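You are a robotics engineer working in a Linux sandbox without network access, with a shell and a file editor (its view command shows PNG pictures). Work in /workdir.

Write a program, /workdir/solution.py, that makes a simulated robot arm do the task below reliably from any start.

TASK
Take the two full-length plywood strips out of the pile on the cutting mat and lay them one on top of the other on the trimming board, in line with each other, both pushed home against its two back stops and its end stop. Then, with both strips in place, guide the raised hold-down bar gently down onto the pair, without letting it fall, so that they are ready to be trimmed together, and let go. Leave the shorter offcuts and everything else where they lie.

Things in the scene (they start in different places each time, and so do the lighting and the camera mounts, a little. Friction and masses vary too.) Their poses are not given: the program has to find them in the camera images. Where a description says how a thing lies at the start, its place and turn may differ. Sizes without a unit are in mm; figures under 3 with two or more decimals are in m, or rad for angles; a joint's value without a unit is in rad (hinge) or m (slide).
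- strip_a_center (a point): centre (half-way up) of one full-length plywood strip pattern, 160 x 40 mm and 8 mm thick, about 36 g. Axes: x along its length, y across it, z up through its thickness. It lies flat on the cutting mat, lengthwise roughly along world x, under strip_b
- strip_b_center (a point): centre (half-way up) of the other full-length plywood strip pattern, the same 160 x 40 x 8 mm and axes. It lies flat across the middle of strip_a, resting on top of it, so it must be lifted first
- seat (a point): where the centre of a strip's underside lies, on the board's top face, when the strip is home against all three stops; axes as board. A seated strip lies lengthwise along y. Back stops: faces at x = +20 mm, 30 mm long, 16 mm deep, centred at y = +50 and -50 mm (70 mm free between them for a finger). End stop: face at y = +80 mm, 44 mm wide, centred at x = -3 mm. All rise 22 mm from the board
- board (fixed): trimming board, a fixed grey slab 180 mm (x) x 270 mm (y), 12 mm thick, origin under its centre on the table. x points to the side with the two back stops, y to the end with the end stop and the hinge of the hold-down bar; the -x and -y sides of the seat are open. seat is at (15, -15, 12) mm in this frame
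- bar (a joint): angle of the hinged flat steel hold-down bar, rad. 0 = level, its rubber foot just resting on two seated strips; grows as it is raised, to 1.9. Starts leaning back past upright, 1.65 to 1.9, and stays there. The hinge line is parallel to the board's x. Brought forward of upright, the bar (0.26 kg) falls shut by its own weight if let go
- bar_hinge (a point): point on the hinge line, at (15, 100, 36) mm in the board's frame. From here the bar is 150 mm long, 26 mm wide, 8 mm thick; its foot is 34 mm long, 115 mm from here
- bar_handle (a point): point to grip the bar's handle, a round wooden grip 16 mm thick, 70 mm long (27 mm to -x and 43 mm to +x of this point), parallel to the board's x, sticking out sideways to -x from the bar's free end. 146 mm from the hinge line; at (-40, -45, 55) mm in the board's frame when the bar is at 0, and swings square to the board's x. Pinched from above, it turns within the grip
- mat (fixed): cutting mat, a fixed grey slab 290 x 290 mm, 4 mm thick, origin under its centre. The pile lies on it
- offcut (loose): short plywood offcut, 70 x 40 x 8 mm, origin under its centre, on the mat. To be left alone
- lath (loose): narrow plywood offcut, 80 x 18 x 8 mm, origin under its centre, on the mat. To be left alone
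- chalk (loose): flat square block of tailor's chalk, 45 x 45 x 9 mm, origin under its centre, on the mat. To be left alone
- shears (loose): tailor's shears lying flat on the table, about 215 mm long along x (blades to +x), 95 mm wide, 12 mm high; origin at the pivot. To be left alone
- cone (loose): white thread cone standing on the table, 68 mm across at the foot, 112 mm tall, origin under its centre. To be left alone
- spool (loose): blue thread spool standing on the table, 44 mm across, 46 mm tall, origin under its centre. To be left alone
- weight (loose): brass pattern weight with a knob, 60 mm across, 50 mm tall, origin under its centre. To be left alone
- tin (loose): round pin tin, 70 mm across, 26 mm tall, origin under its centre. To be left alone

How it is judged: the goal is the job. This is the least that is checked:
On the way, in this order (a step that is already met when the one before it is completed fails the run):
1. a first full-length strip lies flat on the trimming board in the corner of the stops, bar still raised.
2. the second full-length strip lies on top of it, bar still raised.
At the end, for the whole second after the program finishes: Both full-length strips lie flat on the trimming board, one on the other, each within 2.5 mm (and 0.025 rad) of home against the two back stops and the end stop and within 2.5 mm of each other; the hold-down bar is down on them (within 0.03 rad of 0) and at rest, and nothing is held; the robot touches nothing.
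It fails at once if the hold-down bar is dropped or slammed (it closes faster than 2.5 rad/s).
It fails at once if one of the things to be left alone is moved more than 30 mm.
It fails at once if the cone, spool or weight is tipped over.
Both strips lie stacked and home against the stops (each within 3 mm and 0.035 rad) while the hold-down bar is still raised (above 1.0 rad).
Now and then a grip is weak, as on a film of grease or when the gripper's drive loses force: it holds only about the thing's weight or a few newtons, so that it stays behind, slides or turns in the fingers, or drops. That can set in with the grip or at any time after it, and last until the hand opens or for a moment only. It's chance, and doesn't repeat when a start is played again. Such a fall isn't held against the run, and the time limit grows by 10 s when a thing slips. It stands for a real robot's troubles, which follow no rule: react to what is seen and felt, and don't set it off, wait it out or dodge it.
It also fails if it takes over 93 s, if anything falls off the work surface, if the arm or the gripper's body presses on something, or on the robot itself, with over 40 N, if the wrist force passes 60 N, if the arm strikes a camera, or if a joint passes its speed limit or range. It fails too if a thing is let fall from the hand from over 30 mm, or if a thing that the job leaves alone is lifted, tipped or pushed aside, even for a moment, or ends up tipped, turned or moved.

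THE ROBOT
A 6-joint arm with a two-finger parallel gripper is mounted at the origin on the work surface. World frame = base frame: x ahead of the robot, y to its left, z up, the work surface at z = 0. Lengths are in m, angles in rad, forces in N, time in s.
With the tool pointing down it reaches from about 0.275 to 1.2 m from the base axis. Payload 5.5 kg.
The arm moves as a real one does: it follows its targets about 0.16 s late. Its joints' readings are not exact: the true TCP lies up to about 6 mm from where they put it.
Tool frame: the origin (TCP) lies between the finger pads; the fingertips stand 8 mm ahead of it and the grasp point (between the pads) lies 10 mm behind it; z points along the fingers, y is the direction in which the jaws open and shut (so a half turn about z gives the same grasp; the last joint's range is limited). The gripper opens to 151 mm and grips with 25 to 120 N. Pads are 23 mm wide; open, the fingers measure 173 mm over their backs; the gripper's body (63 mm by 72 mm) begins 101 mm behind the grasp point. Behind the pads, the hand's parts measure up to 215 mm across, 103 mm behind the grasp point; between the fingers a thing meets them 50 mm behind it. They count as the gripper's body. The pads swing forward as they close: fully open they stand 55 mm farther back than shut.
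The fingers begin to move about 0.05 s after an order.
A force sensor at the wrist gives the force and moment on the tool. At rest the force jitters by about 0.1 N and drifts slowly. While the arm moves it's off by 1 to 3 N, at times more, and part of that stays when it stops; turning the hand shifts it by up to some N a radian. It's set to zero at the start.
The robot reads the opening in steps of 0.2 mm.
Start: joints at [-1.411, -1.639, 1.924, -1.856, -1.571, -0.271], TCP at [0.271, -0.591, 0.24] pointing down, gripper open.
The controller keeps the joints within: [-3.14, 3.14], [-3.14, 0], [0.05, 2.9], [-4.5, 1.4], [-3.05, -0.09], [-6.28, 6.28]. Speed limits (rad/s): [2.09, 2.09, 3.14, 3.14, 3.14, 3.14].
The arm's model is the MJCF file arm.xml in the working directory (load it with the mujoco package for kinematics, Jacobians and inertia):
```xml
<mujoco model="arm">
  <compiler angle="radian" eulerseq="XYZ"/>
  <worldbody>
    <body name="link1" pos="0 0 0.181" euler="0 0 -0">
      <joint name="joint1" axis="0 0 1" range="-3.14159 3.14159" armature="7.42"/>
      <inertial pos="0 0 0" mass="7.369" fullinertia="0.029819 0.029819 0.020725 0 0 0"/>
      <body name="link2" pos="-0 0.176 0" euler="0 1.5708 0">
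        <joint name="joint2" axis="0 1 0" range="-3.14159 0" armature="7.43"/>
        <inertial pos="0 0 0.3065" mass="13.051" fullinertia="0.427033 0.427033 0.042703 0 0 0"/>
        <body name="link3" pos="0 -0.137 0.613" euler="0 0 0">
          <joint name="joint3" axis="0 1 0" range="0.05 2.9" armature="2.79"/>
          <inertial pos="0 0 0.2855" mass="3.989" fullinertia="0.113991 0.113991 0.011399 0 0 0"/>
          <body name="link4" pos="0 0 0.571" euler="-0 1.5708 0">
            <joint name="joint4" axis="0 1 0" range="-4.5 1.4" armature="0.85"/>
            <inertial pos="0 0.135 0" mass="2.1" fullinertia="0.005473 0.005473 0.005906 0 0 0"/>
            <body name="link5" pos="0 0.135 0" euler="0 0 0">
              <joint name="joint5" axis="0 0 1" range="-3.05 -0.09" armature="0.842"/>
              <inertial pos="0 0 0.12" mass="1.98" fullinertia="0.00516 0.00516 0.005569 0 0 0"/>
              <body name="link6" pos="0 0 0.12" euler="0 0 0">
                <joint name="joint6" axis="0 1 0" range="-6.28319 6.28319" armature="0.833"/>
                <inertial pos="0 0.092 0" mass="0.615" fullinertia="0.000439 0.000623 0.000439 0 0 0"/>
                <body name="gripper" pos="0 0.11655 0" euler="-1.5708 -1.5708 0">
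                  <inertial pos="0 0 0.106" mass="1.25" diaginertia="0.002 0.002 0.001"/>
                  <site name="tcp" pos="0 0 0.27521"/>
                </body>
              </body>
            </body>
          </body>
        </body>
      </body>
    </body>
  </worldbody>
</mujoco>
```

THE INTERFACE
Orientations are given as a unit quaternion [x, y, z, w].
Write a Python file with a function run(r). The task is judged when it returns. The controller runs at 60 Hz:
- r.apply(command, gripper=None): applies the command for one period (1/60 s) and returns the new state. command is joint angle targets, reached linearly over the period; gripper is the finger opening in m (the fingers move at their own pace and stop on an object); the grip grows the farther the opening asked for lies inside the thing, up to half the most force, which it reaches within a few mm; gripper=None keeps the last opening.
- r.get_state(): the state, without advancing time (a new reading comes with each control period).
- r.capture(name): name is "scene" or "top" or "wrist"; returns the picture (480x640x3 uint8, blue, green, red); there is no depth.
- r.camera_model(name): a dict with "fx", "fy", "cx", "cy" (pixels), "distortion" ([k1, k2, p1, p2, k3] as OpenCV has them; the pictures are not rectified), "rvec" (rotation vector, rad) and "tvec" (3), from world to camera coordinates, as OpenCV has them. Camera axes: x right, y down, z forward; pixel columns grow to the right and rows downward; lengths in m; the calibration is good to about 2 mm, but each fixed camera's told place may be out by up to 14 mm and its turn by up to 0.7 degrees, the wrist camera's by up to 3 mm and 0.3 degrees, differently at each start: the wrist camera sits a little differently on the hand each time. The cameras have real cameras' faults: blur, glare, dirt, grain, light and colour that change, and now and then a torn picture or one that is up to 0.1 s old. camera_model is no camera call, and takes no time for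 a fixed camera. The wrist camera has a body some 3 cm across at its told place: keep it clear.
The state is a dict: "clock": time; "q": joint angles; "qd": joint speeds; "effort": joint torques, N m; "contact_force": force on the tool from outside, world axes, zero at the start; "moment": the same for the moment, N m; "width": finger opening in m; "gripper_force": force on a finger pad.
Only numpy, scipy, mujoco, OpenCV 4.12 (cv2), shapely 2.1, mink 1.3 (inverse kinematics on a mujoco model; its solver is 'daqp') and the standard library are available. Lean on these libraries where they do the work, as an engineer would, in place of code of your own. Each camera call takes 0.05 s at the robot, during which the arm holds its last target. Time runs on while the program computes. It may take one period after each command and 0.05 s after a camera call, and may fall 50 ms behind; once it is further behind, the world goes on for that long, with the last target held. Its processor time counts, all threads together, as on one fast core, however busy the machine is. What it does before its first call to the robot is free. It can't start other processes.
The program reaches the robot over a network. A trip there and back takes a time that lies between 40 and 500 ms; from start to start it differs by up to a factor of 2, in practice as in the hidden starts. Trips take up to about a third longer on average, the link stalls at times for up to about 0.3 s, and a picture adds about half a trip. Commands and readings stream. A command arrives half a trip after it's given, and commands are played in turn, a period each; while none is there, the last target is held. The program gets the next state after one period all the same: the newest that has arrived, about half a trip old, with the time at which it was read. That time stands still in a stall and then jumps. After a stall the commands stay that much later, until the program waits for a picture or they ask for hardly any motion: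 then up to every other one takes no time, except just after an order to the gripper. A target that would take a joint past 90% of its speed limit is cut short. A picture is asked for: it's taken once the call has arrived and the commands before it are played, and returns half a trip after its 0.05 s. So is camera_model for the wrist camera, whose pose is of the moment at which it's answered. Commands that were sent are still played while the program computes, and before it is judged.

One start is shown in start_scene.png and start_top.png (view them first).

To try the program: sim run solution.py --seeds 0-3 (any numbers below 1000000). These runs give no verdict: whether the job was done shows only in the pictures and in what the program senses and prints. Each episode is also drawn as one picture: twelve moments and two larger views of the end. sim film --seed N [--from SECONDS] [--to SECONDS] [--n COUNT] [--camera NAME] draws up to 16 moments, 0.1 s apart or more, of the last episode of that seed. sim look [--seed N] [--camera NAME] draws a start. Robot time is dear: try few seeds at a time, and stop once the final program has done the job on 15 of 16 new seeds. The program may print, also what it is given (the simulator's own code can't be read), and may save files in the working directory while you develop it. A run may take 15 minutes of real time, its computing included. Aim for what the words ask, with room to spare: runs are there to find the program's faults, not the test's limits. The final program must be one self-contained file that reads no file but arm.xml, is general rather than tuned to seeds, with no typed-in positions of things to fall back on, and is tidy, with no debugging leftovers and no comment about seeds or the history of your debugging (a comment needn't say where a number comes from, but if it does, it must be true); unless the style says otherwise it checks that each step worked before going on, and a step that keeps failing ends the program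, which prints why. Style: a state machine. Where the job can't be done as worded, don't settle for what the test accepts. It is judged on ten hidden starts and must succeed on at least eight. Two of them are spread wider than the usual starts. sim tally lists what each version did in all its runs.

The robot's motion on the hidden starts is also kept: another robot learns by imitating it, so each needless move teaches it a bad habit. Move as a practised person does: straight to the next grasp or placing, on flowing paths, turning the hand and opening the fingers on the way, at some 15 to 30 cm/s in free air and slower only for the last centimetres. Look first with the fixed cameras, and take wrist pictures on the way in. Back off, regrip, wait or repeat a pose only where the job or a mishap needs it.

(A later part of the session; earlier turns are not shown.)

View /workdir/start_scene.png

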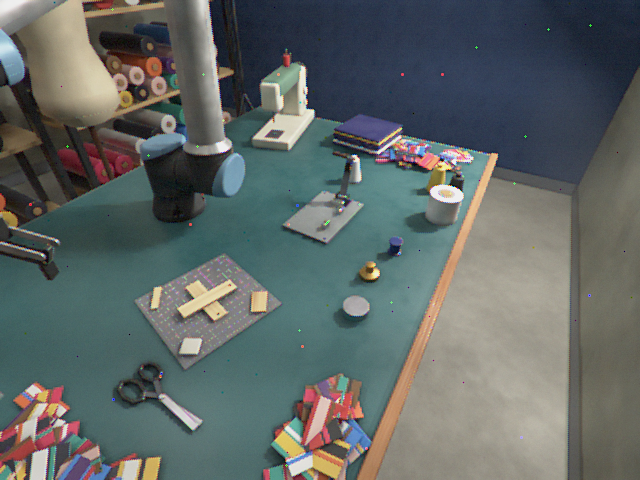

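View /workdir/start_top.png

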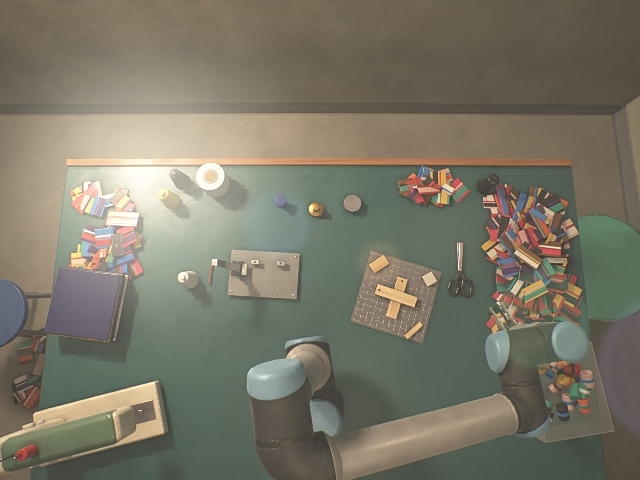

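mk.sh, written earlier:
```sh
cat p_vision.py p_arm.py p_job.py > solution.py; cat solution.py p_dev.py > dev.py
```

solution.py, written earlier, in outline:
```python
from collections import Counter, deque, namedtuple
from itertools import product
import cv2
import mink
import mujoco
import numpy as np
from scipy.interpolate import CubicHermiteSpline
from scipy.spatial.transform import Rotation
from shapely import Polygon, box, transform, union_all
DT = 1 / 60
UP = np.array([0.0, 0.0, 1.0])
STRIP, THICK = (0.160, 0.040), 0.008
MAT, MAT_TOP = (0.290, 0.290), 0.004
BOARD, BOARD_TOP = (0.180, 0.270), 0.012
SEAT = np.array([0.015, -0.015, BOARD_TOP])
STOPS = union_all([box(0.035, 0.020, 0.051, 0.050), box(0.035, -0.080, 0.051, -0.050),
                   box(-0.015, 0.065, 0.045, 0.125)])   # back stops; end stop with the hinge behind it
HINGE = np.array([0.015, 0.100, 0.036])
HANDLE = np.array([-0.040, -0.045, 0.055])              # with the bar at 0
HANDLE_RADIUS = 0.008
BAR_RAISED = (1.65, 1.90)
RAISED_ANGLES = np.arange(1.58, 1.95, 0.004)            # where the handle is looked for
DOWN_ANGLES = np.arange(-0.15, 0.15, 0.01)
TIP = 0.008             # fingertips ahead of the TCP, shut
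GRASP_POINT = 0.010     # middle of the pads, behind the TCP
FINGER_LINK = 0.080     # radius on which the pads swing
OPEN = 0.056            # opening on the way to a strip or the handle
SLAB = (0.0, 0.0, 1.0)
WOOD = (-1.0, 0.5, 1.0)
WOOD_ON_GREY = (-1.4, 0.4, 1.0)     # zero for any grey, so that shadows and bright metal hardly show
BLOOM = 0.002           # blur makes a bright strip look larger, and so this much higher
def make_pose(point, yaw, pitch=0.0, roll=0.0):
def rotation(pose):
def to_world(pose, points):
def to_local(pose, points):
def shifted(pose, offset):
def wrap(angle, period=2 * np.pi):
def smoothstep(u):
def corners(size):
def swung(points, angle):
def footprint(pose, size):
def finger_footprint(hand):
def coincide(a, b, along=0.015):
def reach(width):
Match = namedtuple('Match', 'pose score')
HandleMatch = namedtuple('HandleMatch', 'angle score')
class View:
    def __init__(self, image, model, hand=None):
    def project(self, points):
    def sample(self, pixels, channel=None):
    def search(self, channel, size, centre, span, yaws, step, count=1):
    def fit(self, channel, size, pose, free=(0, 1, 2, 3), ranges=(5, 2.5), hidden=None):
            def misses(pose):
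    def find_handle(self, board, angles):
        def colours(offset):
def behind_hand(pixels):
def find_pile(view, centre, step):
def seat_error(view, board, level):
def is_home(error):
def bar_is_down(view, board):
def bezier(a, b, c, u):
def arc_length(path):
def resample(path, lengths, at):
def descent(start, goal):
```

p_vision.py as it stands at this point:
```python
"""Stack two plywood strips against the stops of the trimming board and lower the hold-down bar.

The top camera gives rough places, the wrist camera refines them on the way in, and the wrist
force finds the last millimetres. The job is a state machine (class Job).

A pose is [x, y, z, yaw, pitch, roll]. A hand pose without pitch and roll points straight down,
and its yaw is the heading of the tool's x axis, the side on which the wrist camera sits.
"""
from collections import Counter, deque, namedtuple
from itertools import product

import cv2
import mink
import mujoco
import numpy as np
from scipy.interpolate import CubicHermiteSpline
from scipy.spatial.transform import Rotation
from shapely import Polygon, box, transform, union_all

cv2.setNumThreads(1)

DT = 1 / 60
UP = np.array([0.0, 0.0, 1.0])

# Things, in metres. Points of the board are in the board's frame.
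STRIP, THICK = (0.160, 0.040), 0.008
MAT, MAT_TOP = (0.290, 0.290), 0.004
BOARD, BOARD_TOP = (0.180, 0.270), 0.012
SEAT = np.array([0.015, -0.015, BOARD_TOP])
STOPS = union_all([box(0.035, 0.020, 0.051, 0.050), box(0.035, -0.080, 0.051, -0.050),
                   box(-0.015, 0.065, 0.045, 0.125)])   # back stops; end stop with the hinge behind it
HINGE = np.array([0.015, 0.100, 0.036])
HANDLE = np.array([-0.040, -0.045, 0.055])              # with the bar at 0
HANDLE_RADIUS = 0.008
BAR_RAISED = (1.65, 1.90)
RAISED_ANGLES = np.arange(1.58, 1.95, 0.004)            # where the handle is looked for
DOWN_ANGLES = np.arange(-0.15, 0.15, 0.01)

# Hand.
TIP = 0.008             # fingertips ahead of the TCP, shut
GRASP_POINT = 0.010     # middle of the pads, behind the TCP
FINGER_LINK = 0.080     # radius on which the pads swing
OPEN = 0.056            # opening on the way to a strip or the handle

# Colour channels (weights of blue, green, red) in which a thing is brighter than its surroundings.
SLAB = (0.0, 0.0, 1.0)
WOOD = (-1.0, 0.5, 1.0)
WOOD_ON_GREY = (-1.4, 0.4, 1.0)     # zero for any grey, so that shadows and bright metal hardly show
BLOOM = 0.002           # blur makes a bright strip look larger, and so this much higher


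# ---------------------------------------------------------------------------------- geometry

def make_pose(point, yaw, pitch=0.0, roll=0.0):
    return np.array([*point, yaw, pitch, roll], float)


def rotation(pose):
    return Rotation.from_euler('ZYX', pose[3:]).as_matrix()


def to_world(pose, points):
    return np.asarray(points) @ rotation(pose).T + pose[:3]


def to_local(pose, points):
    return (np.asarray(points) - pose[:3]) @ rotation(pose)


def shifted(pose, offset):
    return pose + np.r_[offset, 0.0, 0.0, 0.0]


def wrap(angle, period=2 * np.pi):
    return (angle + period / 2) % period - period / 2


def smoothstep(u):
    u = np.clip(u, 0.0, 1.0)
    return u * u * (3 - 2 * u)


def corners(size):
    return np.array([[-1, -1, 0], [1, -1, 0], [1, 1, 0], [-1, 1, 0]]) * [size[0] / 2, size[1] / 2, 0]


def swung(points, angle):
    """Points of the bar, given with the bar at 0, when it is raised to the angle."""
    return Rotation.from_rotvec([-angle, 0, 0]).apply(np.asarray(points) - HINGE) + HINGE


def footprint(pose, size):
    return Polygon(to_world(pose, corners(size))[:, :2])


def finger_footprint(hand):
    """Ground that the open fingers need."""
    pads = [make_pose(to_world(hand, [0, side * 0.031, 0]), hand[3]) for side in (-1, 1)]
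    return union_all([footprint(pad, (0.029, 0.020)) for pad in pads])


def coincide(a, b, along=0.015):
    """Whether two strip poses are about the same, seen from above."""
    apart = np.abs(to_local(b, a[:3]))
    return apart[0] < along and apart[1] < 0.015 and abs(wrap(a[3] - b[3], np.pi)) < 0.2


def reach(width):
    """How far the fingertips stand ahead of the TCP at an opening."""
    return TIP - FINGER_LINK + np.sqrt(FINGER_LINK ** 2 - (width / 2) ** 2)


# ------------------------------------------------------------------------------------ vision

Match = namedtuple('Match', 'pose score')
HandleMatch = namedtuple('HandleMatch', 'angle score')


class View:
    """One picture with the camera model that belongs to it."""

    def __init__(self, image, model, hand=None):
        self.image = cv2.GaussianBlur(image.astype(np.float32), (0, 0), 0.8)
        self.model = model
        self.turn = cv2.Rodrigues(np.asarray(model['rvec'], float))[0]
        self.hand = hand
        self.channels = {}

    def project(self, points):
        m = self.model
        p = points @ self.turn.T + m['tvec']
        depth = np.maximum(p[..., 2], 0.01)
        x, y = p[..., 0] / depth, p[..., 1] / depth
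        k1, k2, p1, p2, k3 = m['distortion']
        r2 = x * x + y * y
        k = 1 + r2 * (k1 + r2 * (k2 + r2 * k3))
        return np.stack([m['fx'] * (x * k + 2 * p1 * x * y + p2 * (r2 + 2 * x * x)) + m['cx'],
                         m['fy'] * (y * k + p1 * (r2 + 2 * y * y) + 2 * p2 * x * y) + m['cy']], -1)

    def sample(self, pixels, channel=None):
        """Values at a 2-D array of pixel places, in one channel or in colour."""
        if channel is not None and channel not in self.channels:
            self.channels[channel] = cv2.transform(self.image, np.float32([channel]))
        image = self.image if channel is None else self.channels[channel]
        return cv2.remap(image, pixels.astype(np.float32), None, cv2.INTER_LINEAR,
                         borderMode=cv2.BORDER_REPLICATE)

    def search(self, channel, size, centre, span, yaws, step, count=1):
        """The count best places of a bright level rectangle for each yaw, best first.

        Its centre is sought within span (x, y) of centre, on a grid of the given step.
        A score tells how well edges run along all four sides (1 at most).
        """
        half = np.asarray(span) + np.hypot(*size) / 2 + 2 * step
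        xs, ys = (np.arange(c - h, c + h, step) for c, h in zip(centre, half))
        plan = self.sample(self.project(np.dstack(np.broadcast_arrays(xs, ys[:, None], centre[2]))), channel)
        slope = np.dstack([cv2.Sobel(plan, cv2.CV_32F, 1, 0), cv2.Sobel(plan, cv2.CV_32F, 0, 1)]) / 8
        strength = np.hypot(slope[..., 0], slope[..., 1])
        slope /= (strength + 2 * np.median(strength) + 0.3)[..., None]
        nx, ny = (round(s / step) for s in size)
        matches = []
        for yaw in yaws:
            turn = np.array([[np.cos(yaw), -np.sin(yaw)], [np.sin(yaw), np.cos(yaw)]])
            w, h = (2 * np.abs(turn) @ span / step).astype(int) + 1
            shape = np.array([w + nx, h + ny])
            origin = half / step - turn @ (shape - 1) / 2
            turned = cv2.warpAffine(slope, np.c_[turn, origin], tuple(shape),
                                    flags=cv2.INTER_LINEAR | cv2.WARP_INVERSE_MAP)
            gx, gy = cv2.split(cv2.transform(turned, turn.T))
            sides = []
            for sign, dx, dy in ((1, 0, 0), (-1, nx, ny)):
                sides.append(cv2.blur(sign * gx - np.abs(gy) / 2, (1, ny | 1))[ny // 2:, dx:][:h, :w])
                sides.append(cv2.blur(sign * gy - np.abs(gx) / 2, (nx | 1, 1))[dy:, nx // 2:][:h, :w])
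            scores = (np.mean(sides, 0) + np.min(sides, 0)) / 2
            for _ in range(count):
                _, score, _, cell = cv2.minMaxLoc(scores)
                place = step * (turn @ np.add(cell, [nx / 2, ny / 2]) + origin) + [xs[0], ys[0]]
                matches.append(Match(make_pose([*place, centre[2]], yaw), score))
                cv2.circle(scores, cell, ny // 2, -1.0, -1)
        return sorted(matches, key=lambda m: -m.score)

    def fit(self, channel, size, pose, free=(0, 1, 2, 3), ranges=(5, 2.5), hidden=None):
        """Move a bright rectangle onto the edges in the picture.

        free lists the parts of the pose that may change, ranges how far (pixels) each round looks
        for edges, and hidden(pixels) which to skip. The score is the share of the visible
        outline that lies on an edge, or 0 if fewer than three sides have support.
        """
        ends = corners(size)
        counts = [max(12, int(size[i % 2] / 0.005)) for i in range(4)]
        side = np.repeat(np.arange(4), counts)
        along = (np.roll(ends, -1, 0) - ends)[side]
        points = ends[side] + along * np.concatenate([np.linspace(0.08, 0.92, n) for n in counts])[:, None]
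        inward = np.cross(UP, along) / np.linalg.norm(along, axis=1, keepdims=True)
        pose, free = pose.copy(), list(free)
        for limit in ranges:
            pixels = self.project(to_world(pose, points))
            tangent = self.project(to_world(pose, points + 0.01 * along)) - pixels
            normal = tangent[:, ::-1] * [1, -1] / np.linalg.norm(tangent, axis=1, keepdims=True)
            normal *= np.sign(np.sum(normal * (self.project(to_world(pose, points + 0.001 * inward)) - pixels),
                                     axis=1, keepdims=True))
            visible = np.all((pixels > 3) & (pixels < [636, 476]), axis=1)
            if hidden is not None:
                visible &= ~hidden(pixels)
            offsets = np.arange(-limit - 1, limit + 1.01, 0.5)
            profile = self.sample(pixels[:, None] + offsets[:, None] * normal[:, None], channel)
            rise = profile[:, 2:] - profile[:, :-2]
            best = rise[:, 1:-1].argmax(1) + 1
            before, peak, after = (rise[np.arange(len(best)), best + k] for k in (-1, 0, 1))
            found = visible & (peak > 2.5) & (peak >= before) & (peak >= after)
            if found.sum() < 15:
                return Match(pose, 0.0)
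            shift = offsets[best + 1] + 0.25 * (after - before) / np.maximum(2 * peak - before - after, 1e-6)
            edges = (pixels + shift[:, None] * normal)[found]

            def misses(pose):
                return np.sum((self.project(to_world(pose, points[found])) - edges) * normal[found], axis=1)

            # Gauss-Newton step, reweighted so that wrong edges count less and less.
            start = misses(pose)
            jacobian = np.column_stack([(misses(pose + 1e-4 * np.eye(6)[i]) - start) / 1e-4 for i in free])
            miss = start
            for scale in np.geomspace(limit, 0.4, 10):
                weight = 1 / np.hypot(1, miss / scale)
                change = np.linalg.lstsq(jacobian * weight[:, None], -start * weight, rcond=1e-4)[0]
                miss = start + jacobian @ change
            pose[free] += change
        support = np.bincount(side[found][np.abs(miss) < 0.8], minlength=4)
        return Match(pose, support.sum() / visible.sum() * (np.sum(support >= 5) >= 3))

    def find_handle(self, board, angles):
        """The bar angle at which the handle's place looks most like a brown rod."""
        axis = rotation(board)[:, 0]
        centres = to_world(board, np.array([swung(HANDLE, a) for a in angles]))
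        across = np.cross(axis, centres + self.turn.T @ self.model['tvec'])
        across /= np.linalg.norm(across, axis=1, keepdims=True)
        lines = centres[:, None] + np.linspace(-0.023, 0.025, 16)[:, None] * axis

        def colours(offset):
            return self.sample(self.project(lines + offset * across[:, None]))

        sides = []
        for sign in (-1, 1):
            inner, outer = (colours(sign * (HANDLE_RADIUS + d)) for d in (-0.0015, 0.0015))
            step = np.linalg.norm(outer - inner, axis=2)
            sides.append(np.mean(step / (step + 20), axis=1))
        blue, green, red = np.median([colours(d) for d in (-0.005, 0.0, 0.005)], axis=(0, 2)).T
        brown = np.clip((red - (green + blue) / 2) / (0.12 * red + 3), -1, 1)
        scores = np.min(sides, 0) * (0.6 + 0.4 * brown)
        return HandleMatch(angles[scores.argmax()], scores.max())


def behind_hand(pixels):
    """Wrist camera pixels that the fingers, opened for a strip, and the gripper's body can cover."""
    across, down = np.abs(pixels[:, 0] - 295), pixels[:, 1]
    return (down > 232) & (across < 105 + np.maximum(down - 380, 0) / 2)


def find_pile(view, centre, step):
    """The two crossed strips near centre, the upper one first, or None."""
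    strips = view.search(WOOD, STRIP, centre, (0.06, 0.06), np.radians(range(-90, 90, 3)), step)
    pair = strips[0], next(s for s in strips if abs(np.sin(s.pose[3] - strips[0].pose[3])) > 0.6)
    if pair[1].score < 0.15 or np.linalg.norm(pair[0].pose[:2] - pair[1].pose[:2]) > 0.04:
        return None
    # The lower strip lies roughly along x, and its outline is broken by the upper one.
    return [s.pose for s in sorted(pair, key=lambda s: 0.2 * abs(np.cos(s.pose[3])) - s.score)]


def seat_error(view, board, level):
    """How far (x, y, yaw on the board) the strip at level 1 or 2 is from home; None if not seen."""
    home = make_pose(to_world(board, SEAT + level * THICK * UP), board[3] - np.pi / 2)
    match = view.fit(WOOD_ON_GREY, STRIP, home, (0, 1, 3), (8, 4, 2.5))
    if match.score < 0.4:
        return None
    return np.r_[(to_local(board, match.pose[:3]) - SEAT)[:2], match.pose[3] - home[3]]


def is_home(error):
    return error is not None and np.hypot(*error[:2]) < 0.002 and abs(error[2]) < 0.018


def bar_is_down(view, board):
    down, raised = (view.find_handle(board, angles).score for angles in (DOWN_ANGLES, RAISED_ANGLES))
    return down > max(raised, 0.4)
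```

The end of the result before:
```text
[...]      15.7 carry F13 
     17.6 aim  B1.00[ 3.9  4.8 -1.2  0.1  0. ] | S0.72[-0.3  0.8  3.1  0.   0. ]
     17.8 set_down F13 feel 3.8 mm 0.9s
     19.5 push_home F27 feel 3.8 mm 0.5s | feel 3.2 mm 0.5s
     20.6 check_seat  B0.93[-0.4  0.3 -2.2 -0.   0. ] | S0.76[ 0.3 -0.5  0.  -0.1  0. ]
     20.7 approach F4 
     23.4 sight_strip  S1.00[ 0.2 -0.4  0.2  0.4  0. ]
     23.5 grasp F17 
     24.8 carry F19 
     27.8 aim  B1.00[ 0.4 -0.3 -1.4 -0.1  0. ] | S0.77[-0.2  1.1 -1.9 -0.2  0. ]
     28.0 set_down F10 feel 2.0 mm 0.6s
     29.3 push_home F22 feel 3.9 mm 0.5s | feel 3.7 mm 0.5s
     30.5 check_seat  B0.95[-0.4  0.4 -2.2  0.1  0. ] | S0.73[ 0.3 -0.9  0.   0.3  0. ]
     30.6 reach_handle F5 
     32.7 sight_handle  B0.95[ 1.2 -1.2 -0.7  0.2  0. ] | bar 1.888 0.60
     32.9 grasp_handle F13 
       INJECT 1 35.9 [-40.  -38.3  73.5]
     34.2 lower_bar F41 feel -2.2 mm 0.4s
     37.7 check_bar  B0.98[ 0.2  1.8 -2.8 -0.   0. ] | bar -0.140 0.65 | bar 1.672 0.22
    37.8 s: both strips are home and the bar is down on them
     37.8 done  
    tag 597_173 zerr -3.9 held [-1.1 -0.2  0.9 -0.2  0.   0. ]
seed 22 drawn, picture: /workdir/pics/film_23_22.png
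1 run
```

```bash
cd /workdir; python -c "
import pickle,cv2
D=pickle.load(open('data/r_540_261.pkl','rb'));V=D['views'];print([(i,v['state']) for i,v in enumerate(V)])
T=[V[i]['im'] for i in (0,6,8,9,10,12,13,14,15)]
cv2.imwrite('z.png',cv2.vconcat([cv2.hconcat(T[i:i+3]) for i in (0,3,6)]))
cv2.imwrite('z1.png',cv2.hconcat([cv2.resize(V[i]['im'][100:320,190:410],None,fx=4,fy=4,interpolation=cv2.INTER_NEAREST) for i in (0,6)]))"
```

View /workdir/z.png

View /workdir/z1.png

```text
[(0, 'sight_pile'), (1, 'sight_pile'), (2, 'sight_pile'), (3, 'sight_pile'), (4, 'sight_pile'), (5, 'sight_pile'), (6, 'sight_pile'), (7, 'aim'), (8, 'aim'), (9, 'check_seat'), (10, 'sight_strip'), (11, 'search'), (12, 'sight_strip'), (13, 'search'), (14, 'search'), (15, 'sight_strip')]
```

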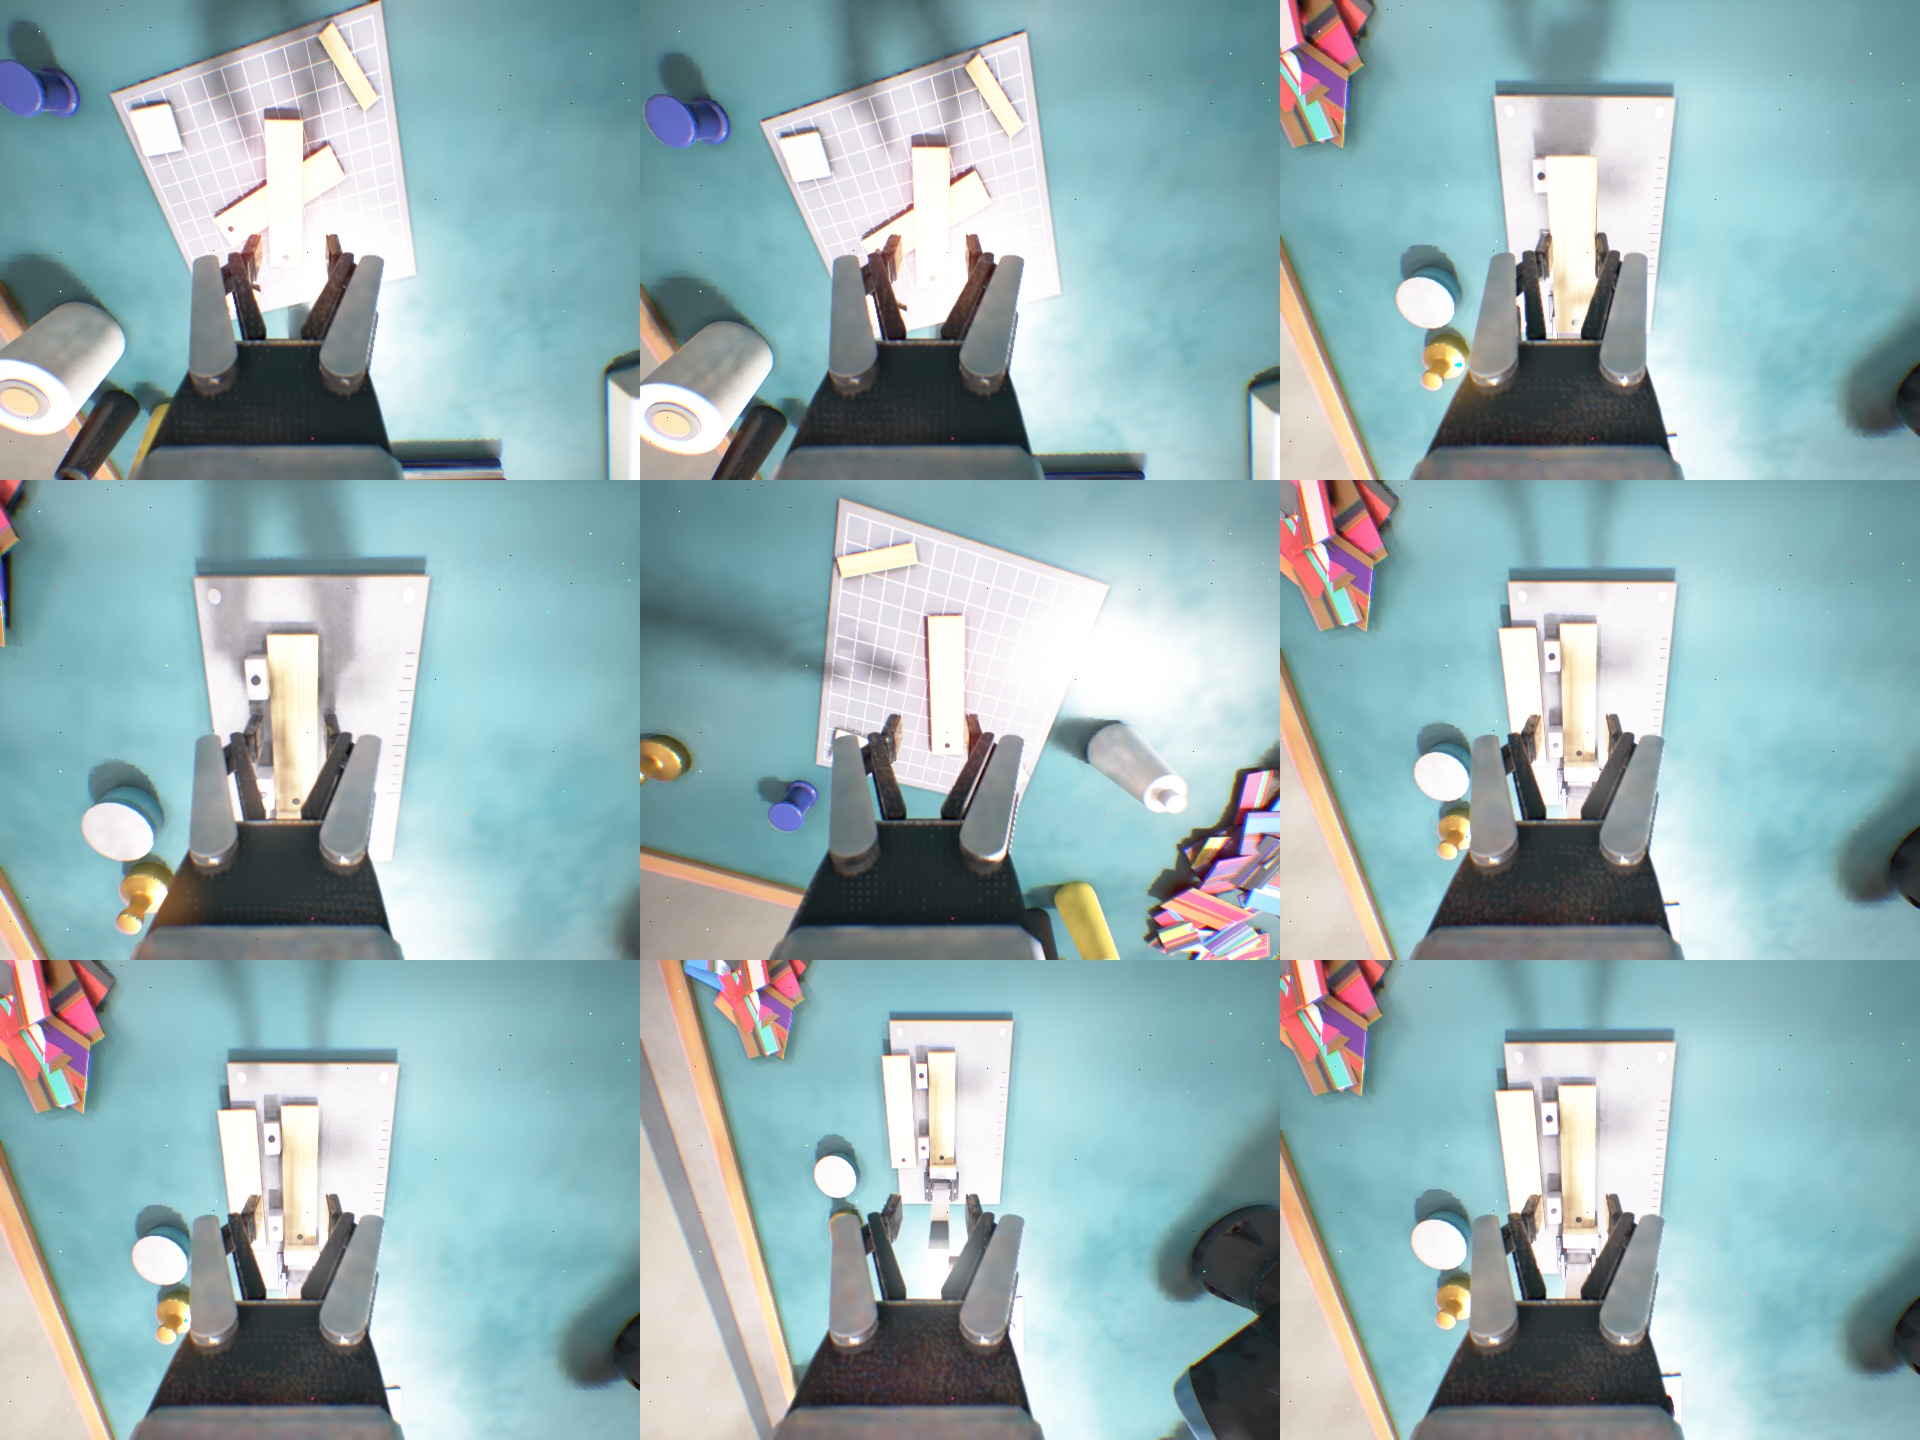

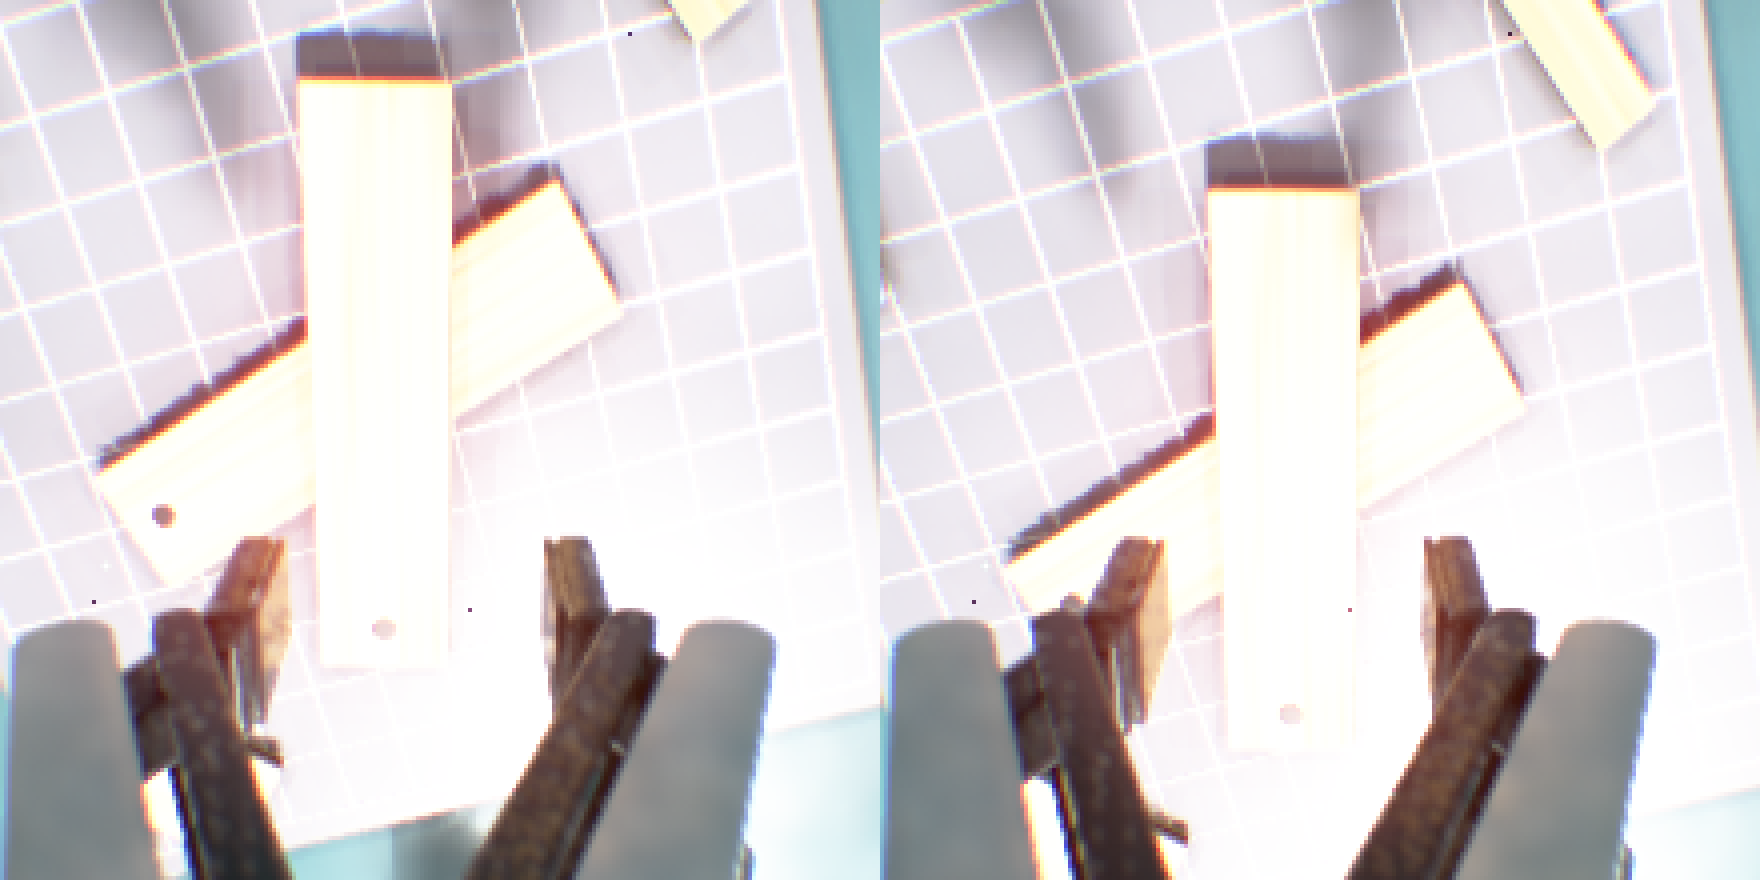

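```bash
cd /workdir; for s in $(seq 23 92); do f=$(sim look --seed $s --camera wrist | awk '{print $2}'); mv $f looks/wrist_$s.png; done; python -c "
import cv2,numpy as np
T=[]
for s in range(23,93):
  im=cv2.imread(f'looks/wrist_{s}.png'); p=im[200:260,200:400].astype(float); n=(p-cv2.GaussianBlur(p,(0,0),2)).std()
  t=cv2.resize(im,(192,144),interpolation=cv2.INTER_AREA); cv2.putText(t,'%d m%d n%.1f'%(s,p.mean(),n),(3,138),0,.45,(0,255,255),1); T.append(t)
cv2.imwrite('z.png',cv2.vconcat([cv2.hconcat(T[i:i+10]) for i in range(0,70,10)]))"
```

View /workdir/z.png

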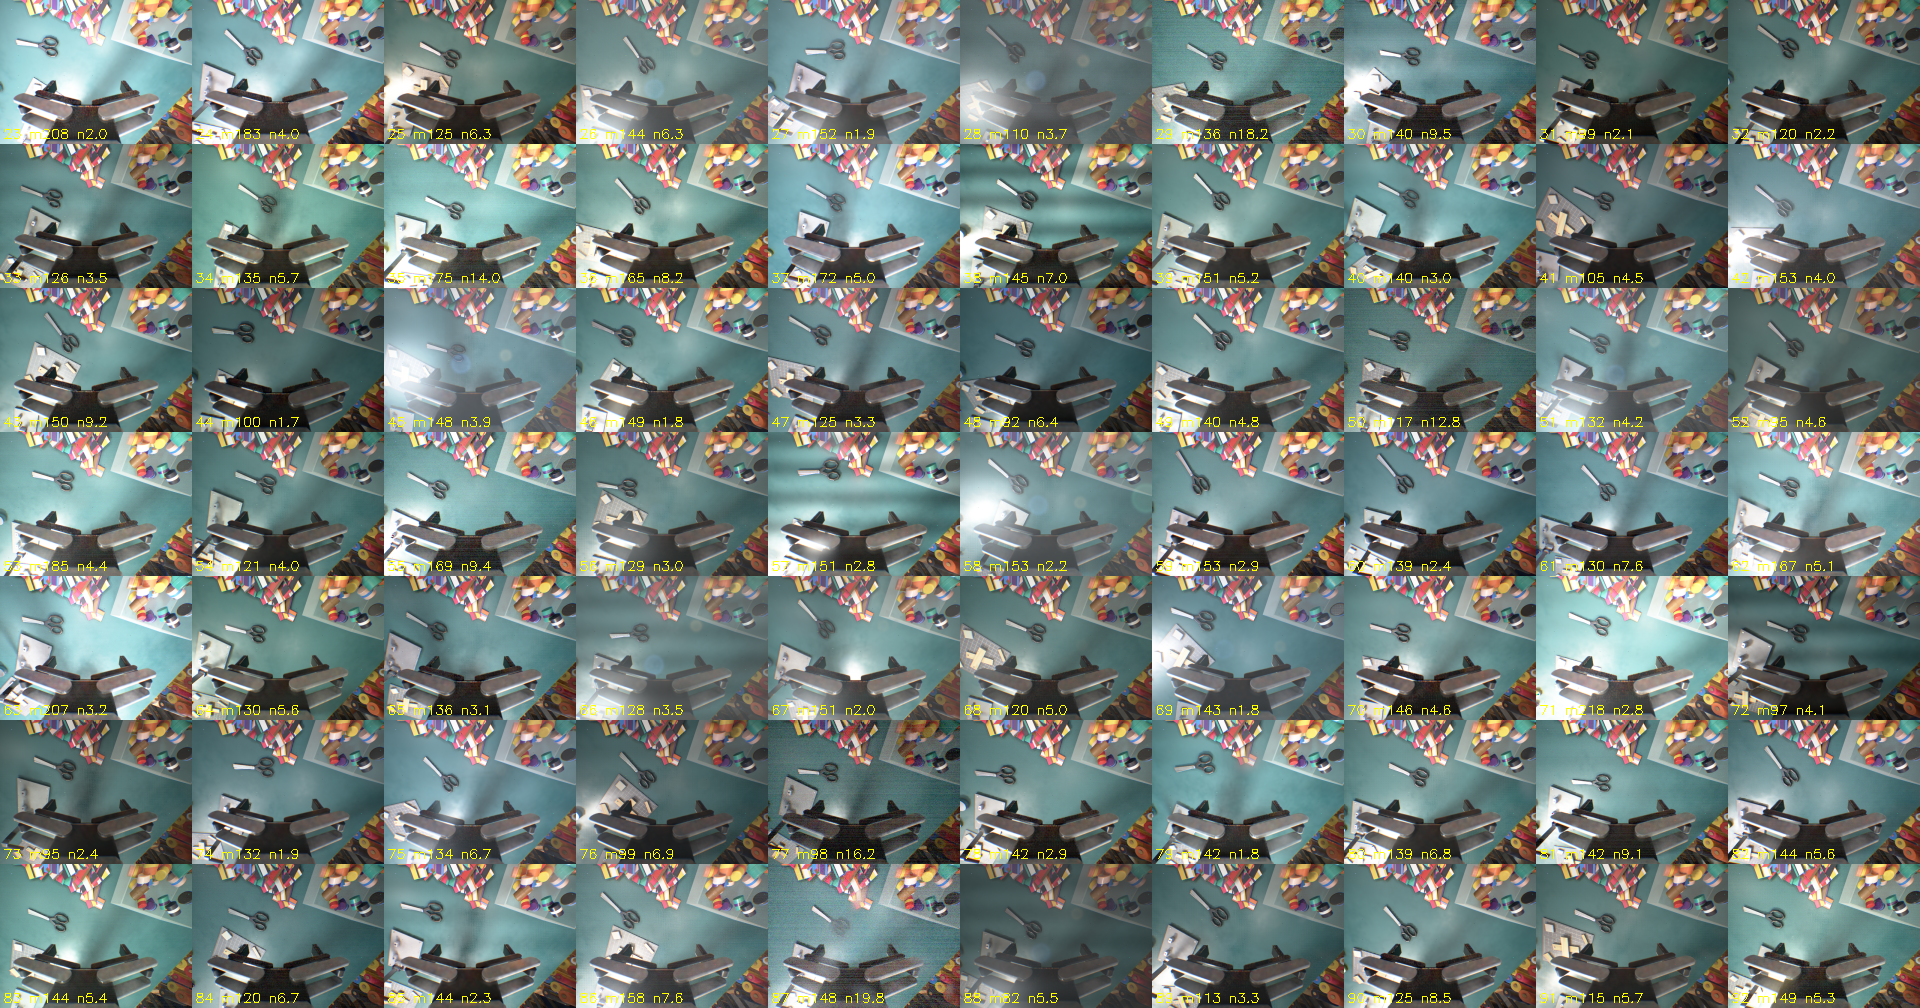

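```bash
cd /workdir; python - <<'E'
def sub(s,a,b):
    assert s.count(a)==1,(s.count(a),a)
    return s.replace(a,b)
s=open('p_vision.py').read()
s=sub(s,"""            rise = profile[:, 2:] - profile[:, :-2]
""","""            rise = pool @ (profile[:, 2:] - profile[:, :-2])
""")
s=sub(s,"""        pose, free = pose.copy(), list(free)
""","""        # Pooling neighbours along a side quietens grain and lines that cross it.
        index = np.arange(len(side))
        pool = (side[:, None] == side) & (np.abs(index[:, None] - index) <= POOL)
        pool = pool / pool.sum(1, keepdims=True)
        pose, free = pose.copy(), list(free)
""")
s=sub(s,"BLOOM = ","POOL = 2\nBLOOM = ")
open('p_vision.py','w').write(s)
E
sh mk.sh; cat > bench.py <<'E'
import solution as S
from solution import *
import pickle,glob,sys
np.set_printoptions(precision=1,suppress=True,linewidth=200)
rng=np.random.default_rng(0); G=(0.,1.,0.); MIX=(-.4,1.,.4)
items=[]
for fn in sorted(glob.glob('data/r_*')):
    if '540_261' in fn: continue
    D=pickle.load(open(fn,'rb')); seen=set()
    for v in D['views']:
        k=v['state']; key=(k,v['seated'])
        if key in seen or k not in('sight_pile','sight_strip','aim','check_seat') or (k=='sight_strip' and v['loose'][0][1] is None): continue
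        seen.add(key); V=View(v['im'],v['model'],v['hand']); S.POOL=0
        if k.startswith('sight'):
            g=v['loose'][0][0]; ref=V.fit(WOOD,STRIP,V.search(WOOD,STRIP,g[:3],(.04,.04),g[3]+np.radians(np.arange(-6,7,3)),.002)[0].pose).pose
        elif k=='aim':
            g=np.r_[to_world(V.hand,[0,0,.00085]),V.hand[3:]]; ref=V.fit(WOOD_ON_GREY,STRIP,g,ranges=(8,4,2.5)).pose
            if np.linalg.norm((ref-g)[:2])>.005: continue
        else:
            b=V.fit(SLAB,BOARD,shifted(v['board'],BOARD_TOP*UP),hidden=behind_hand).pose; ref=g=make_pose(to_world(b,SEAT+((v['seated']+1)*THICK-BOARD_TOP)*UP),b[3]-np.pi/2)
        items.append((k[:5],v,g,ref))
def degrade(im,mean,noise):
    t=im[20:100,450:600].mean(); x=im*(mean/max(t,70) if mean else 1.)
    return np.clip(x+cv2.GaussianBlur(rng.normal(0,noise,im.shape),(0,0),.6),0,255).astype(np.uint8)
for kind in('sight','aim','check'):
  for mean,noise in((0,0),(0,30),(155,4),(185,4)):
    Vs=[(View(degrade(v['im'],mean,noise),v['model'],v['hand']),g,ref) for k,v,g,ref in items if k==kind]
    for pool in(0,2):
      S.POOL=pool; R={}
      for nm,ch in(('wood',WOOD),('grey',WOOD_ON_GREY),('green',G),('mix',MIX)):
        if (kind=='sight')==(nm=='grey') and nm in('grey','wood') : continue
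        o=[]
        for V,g,ref in Vs:
            if kind=='sight': m=V.fit(ch,STRIP,V.search(ch,STRIP,g[:3],(.04,.04),g[3]+np.radians(np.arange(-6,7,3)),.002)[0].pose)
            elif kind=='aim': m=V.fit(ch,STRIP,g,ranges=(8,4,2.5))
            else: m=V.fit(ch,STRIP,g,(0,1,3),(8,4,2.5))
            o.append((m.score,np.linalg.norm((m.pose-ref)[:2])*1e3,abs(np.degrees((m.pose-ref)[3]))))
        R[nm]=np.array(o)
      A=np.array(list(R.values())); R['best']=A[A[:,:,0].argmax(0),np.arange(A.shape[1])]
      print(kind,len(Vs),mean,noise,pool,' | '.join('%s s%.2f/%.2f bad%d(%d) e%.1f'%(n,np.median(o[:,0]),o[:,0].min(),((o[:,1]>2)|(o[:,2]>1)).sum(),(((o[:,1]>2)|(o[:,2]>1))&(o[:,0]>.6)).sum(),o[:,1].max()) for n,o in R.items()))
E
python bench.py
```

```text
sight 26 0 0 0 wood s1.00/0.75 bad0(0) e0.0 | green s1.00/0.94 bad0(0) e1.4 | mix s1.00/0.95 bad0(0) e1.0 | best s1.00/0.98 bad0(0) e1.4
sight 26 0 0 2 wood s1.00/0.82 bad0(0) e0.1 | green s1.00/0.94 bad0(0) e1.4 | mix s1.00/0.95 bad0(0) e1.1 | best s1.00/1.00 bad0(0) e1.4
sight 26 0 30 0 wood s0.92/0.69 bad0(0) e0.3 | green s0.97/0.90 bad0(0) e1.4 | mix s0.98/0.86 bad0(0) e0.9 | best s0.98/0.90 bad0(0) e1.3
sight 26 0 30 2 wood s1.00/0.84 bad0(0) e0.2 | green s1.00/0.97 bad0(0) e1.4 | mix s1.00/0.98 bad0(0) e1.1 | best s1.00/0.99 bad0(0) e1.4
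sight 26 155 4 0 wood s0.76/0.00 bad7(0) e59.8 | green s0.88/0.40 bad0(0) e1.4 | mix s0.86/0.33 bad1(0) e1.1 | best s0.88/0.40 bad0(0) e1.4
sight 26 155 4 2 wood s0.80/0.00 bad6(0) e61.4 | green s0.91/0.42 bad0(0) e1.4 | mix s0.88/0.48 bad0(0) e1.1 | best s0.92/0.48 bad0(0) e0.8
sight 26 185 4 0 wood s0.57/0.00 bad8(0) e79.4 | green s0.74/0.00 bad2(0) e3.7 | mix s0.72/0.00 bad2(0) e3.3 | best s0.74/0.00 bad2(0) e79.4
sight 26 185 4 2 wood s0.65/0.00 bad9(1) e77.5 | green s0.80/0.00 bad1(0) e1.4 | mix s0.78/0.00 bad1(0) e1.5 | best s0.80/0.00 bad2(1) e2.1
aim 24 0 0 0 grey s0.70/0.59 bad0(0) e0.0 | green s0.64/0.44 bad1(0) e1.3 | mix s0.68/0.51 bad0(0) e1.0 | best s0.72/0.59 bad0(0) e0.8
aim 24 0 0 2 grey s0.76/0.60 bad0(0) e0.1 | green s0.66/0.51 bad1(0) e1.4 | mix s0.72/0.51 bad0(0) e1.0 | best s0.78/0.60 bad0(0) e1.4
aim 24 0 30 0 grey s0.61/0.50 bad0(0) e0.5 | green s0.61/0.47 bad0(0) e1.6 | mix s0.62/0.45 bad0(0) e1.1 | best s0.65/0.59 bad0(0) e1.2
aim 24 0 30 2 grey s0.74/0.64 bad0(0) e0.5 | green s0.66/0.52 bad1(0) e1.6 | mix s0.68/0.52 bad1(0) e1.2 | best s0.76/0.64 bad0(0) e1.4
aim 24 155 4 0 grey s0.54/0.00 bad3(0) e13.0 | green s0.51/0.00 bad5(0) e11.0 | mix s0.55/0.00 bad4(0) e4.9 | best s0.57/0.34 bad2(0) e4.9
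aim 24 155 4 2 grey s0.62/0.00 bad3(0) e24.7 | green s0.61/0.00 bad4(0) e20.1 | mix s0.63/0.39 bad3(0) e5.8 | best s0.66/0.43 bad2(0) e5.8
aim 24 185 4 0 grey s0.43/0.00 bad5(0) e42.7 | green s0.41/0.00 bad9(0) e23.8 | mix s0.45/0.00 bad6(0) e27.3 | best s0.48/0.00 bad6(0) e42.7
aim 24 185 4 2 grey s0.53/0.00 bad6(0) e41.3 | green s0.51/0.00 bad9(1) e20.3 | mix s0.54/0.35 bad8(1) e10.4 | best s0.56/0.40 bad7(1) e20.3
check 25 0 0 0 grey s0.75/0.55 bad0(0) e1.0 | green s0.69/0.60 bad0(0) e1.5 | mix s0.72/0.65 bad0(0) e1.7 | best s0.76/0.68 bad0(0) e1.0
check 25 0 0 2 grey s0.78/0.51 bad0(0) e1.0 | green s0.73/0.00 bad0(0) e1.5 | mix s0.75/0.00 bad0(0) e1.7 | best s0.82/0.69 bad0(0) e1.0
check 25 0 30 0 grey s0.59/0.00 bad1(0) e1.5 | green s0.67/0.00 bad0(0) e1.5 | mix s0.69/0.00 bad0(0) e1.9 | best s0.69/0.57 bad0(0) e1.5
check 25 0 30 2 grey s0.70/0.56 bad0(0) e1.9 | green s0.70/0.00 bad2(0) e3.0 | mix s0.74/0.00 bad1(1) e3.1 | best s0.80/0.68 bad0(0) e1.9
check 25 155 4 0 grey s0.40/0.00 bad1(0) e2.0 | green s0.66/0.52 bad0(0) e1.4 | mix s0.64/0.43 bad0(0) e1.5 | best s0.68/0.53 bad0(0) e1.7
check 25 155 4 2 grey s0.43/0.00 bad1(0) e2.2 | green s0.69/0.57 bad0(0) e1.3 | mix s0.66/0.00 bad0(0) e1.6 | best s0.73/0.61 bad0(0) e1.7
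check 25 185 4 0 grey s0.41/0.00 bad6(1) e2.7 | green s0.57/0.31 bad0(0) e1.4 | mix s0.56/0.00 bad0(0) e1.6 | best s0.61/0.31 bad1(0) e2.0
check 25 185 4 2 grey s0.42/0.00 bad7(1) e2.8 | green s0.62/0.00 bad1(0) e3.1 | mix s0.62/0.00 bad0(0) e1.6 | best s0.64/0.28 bad2(1) e3.1
```

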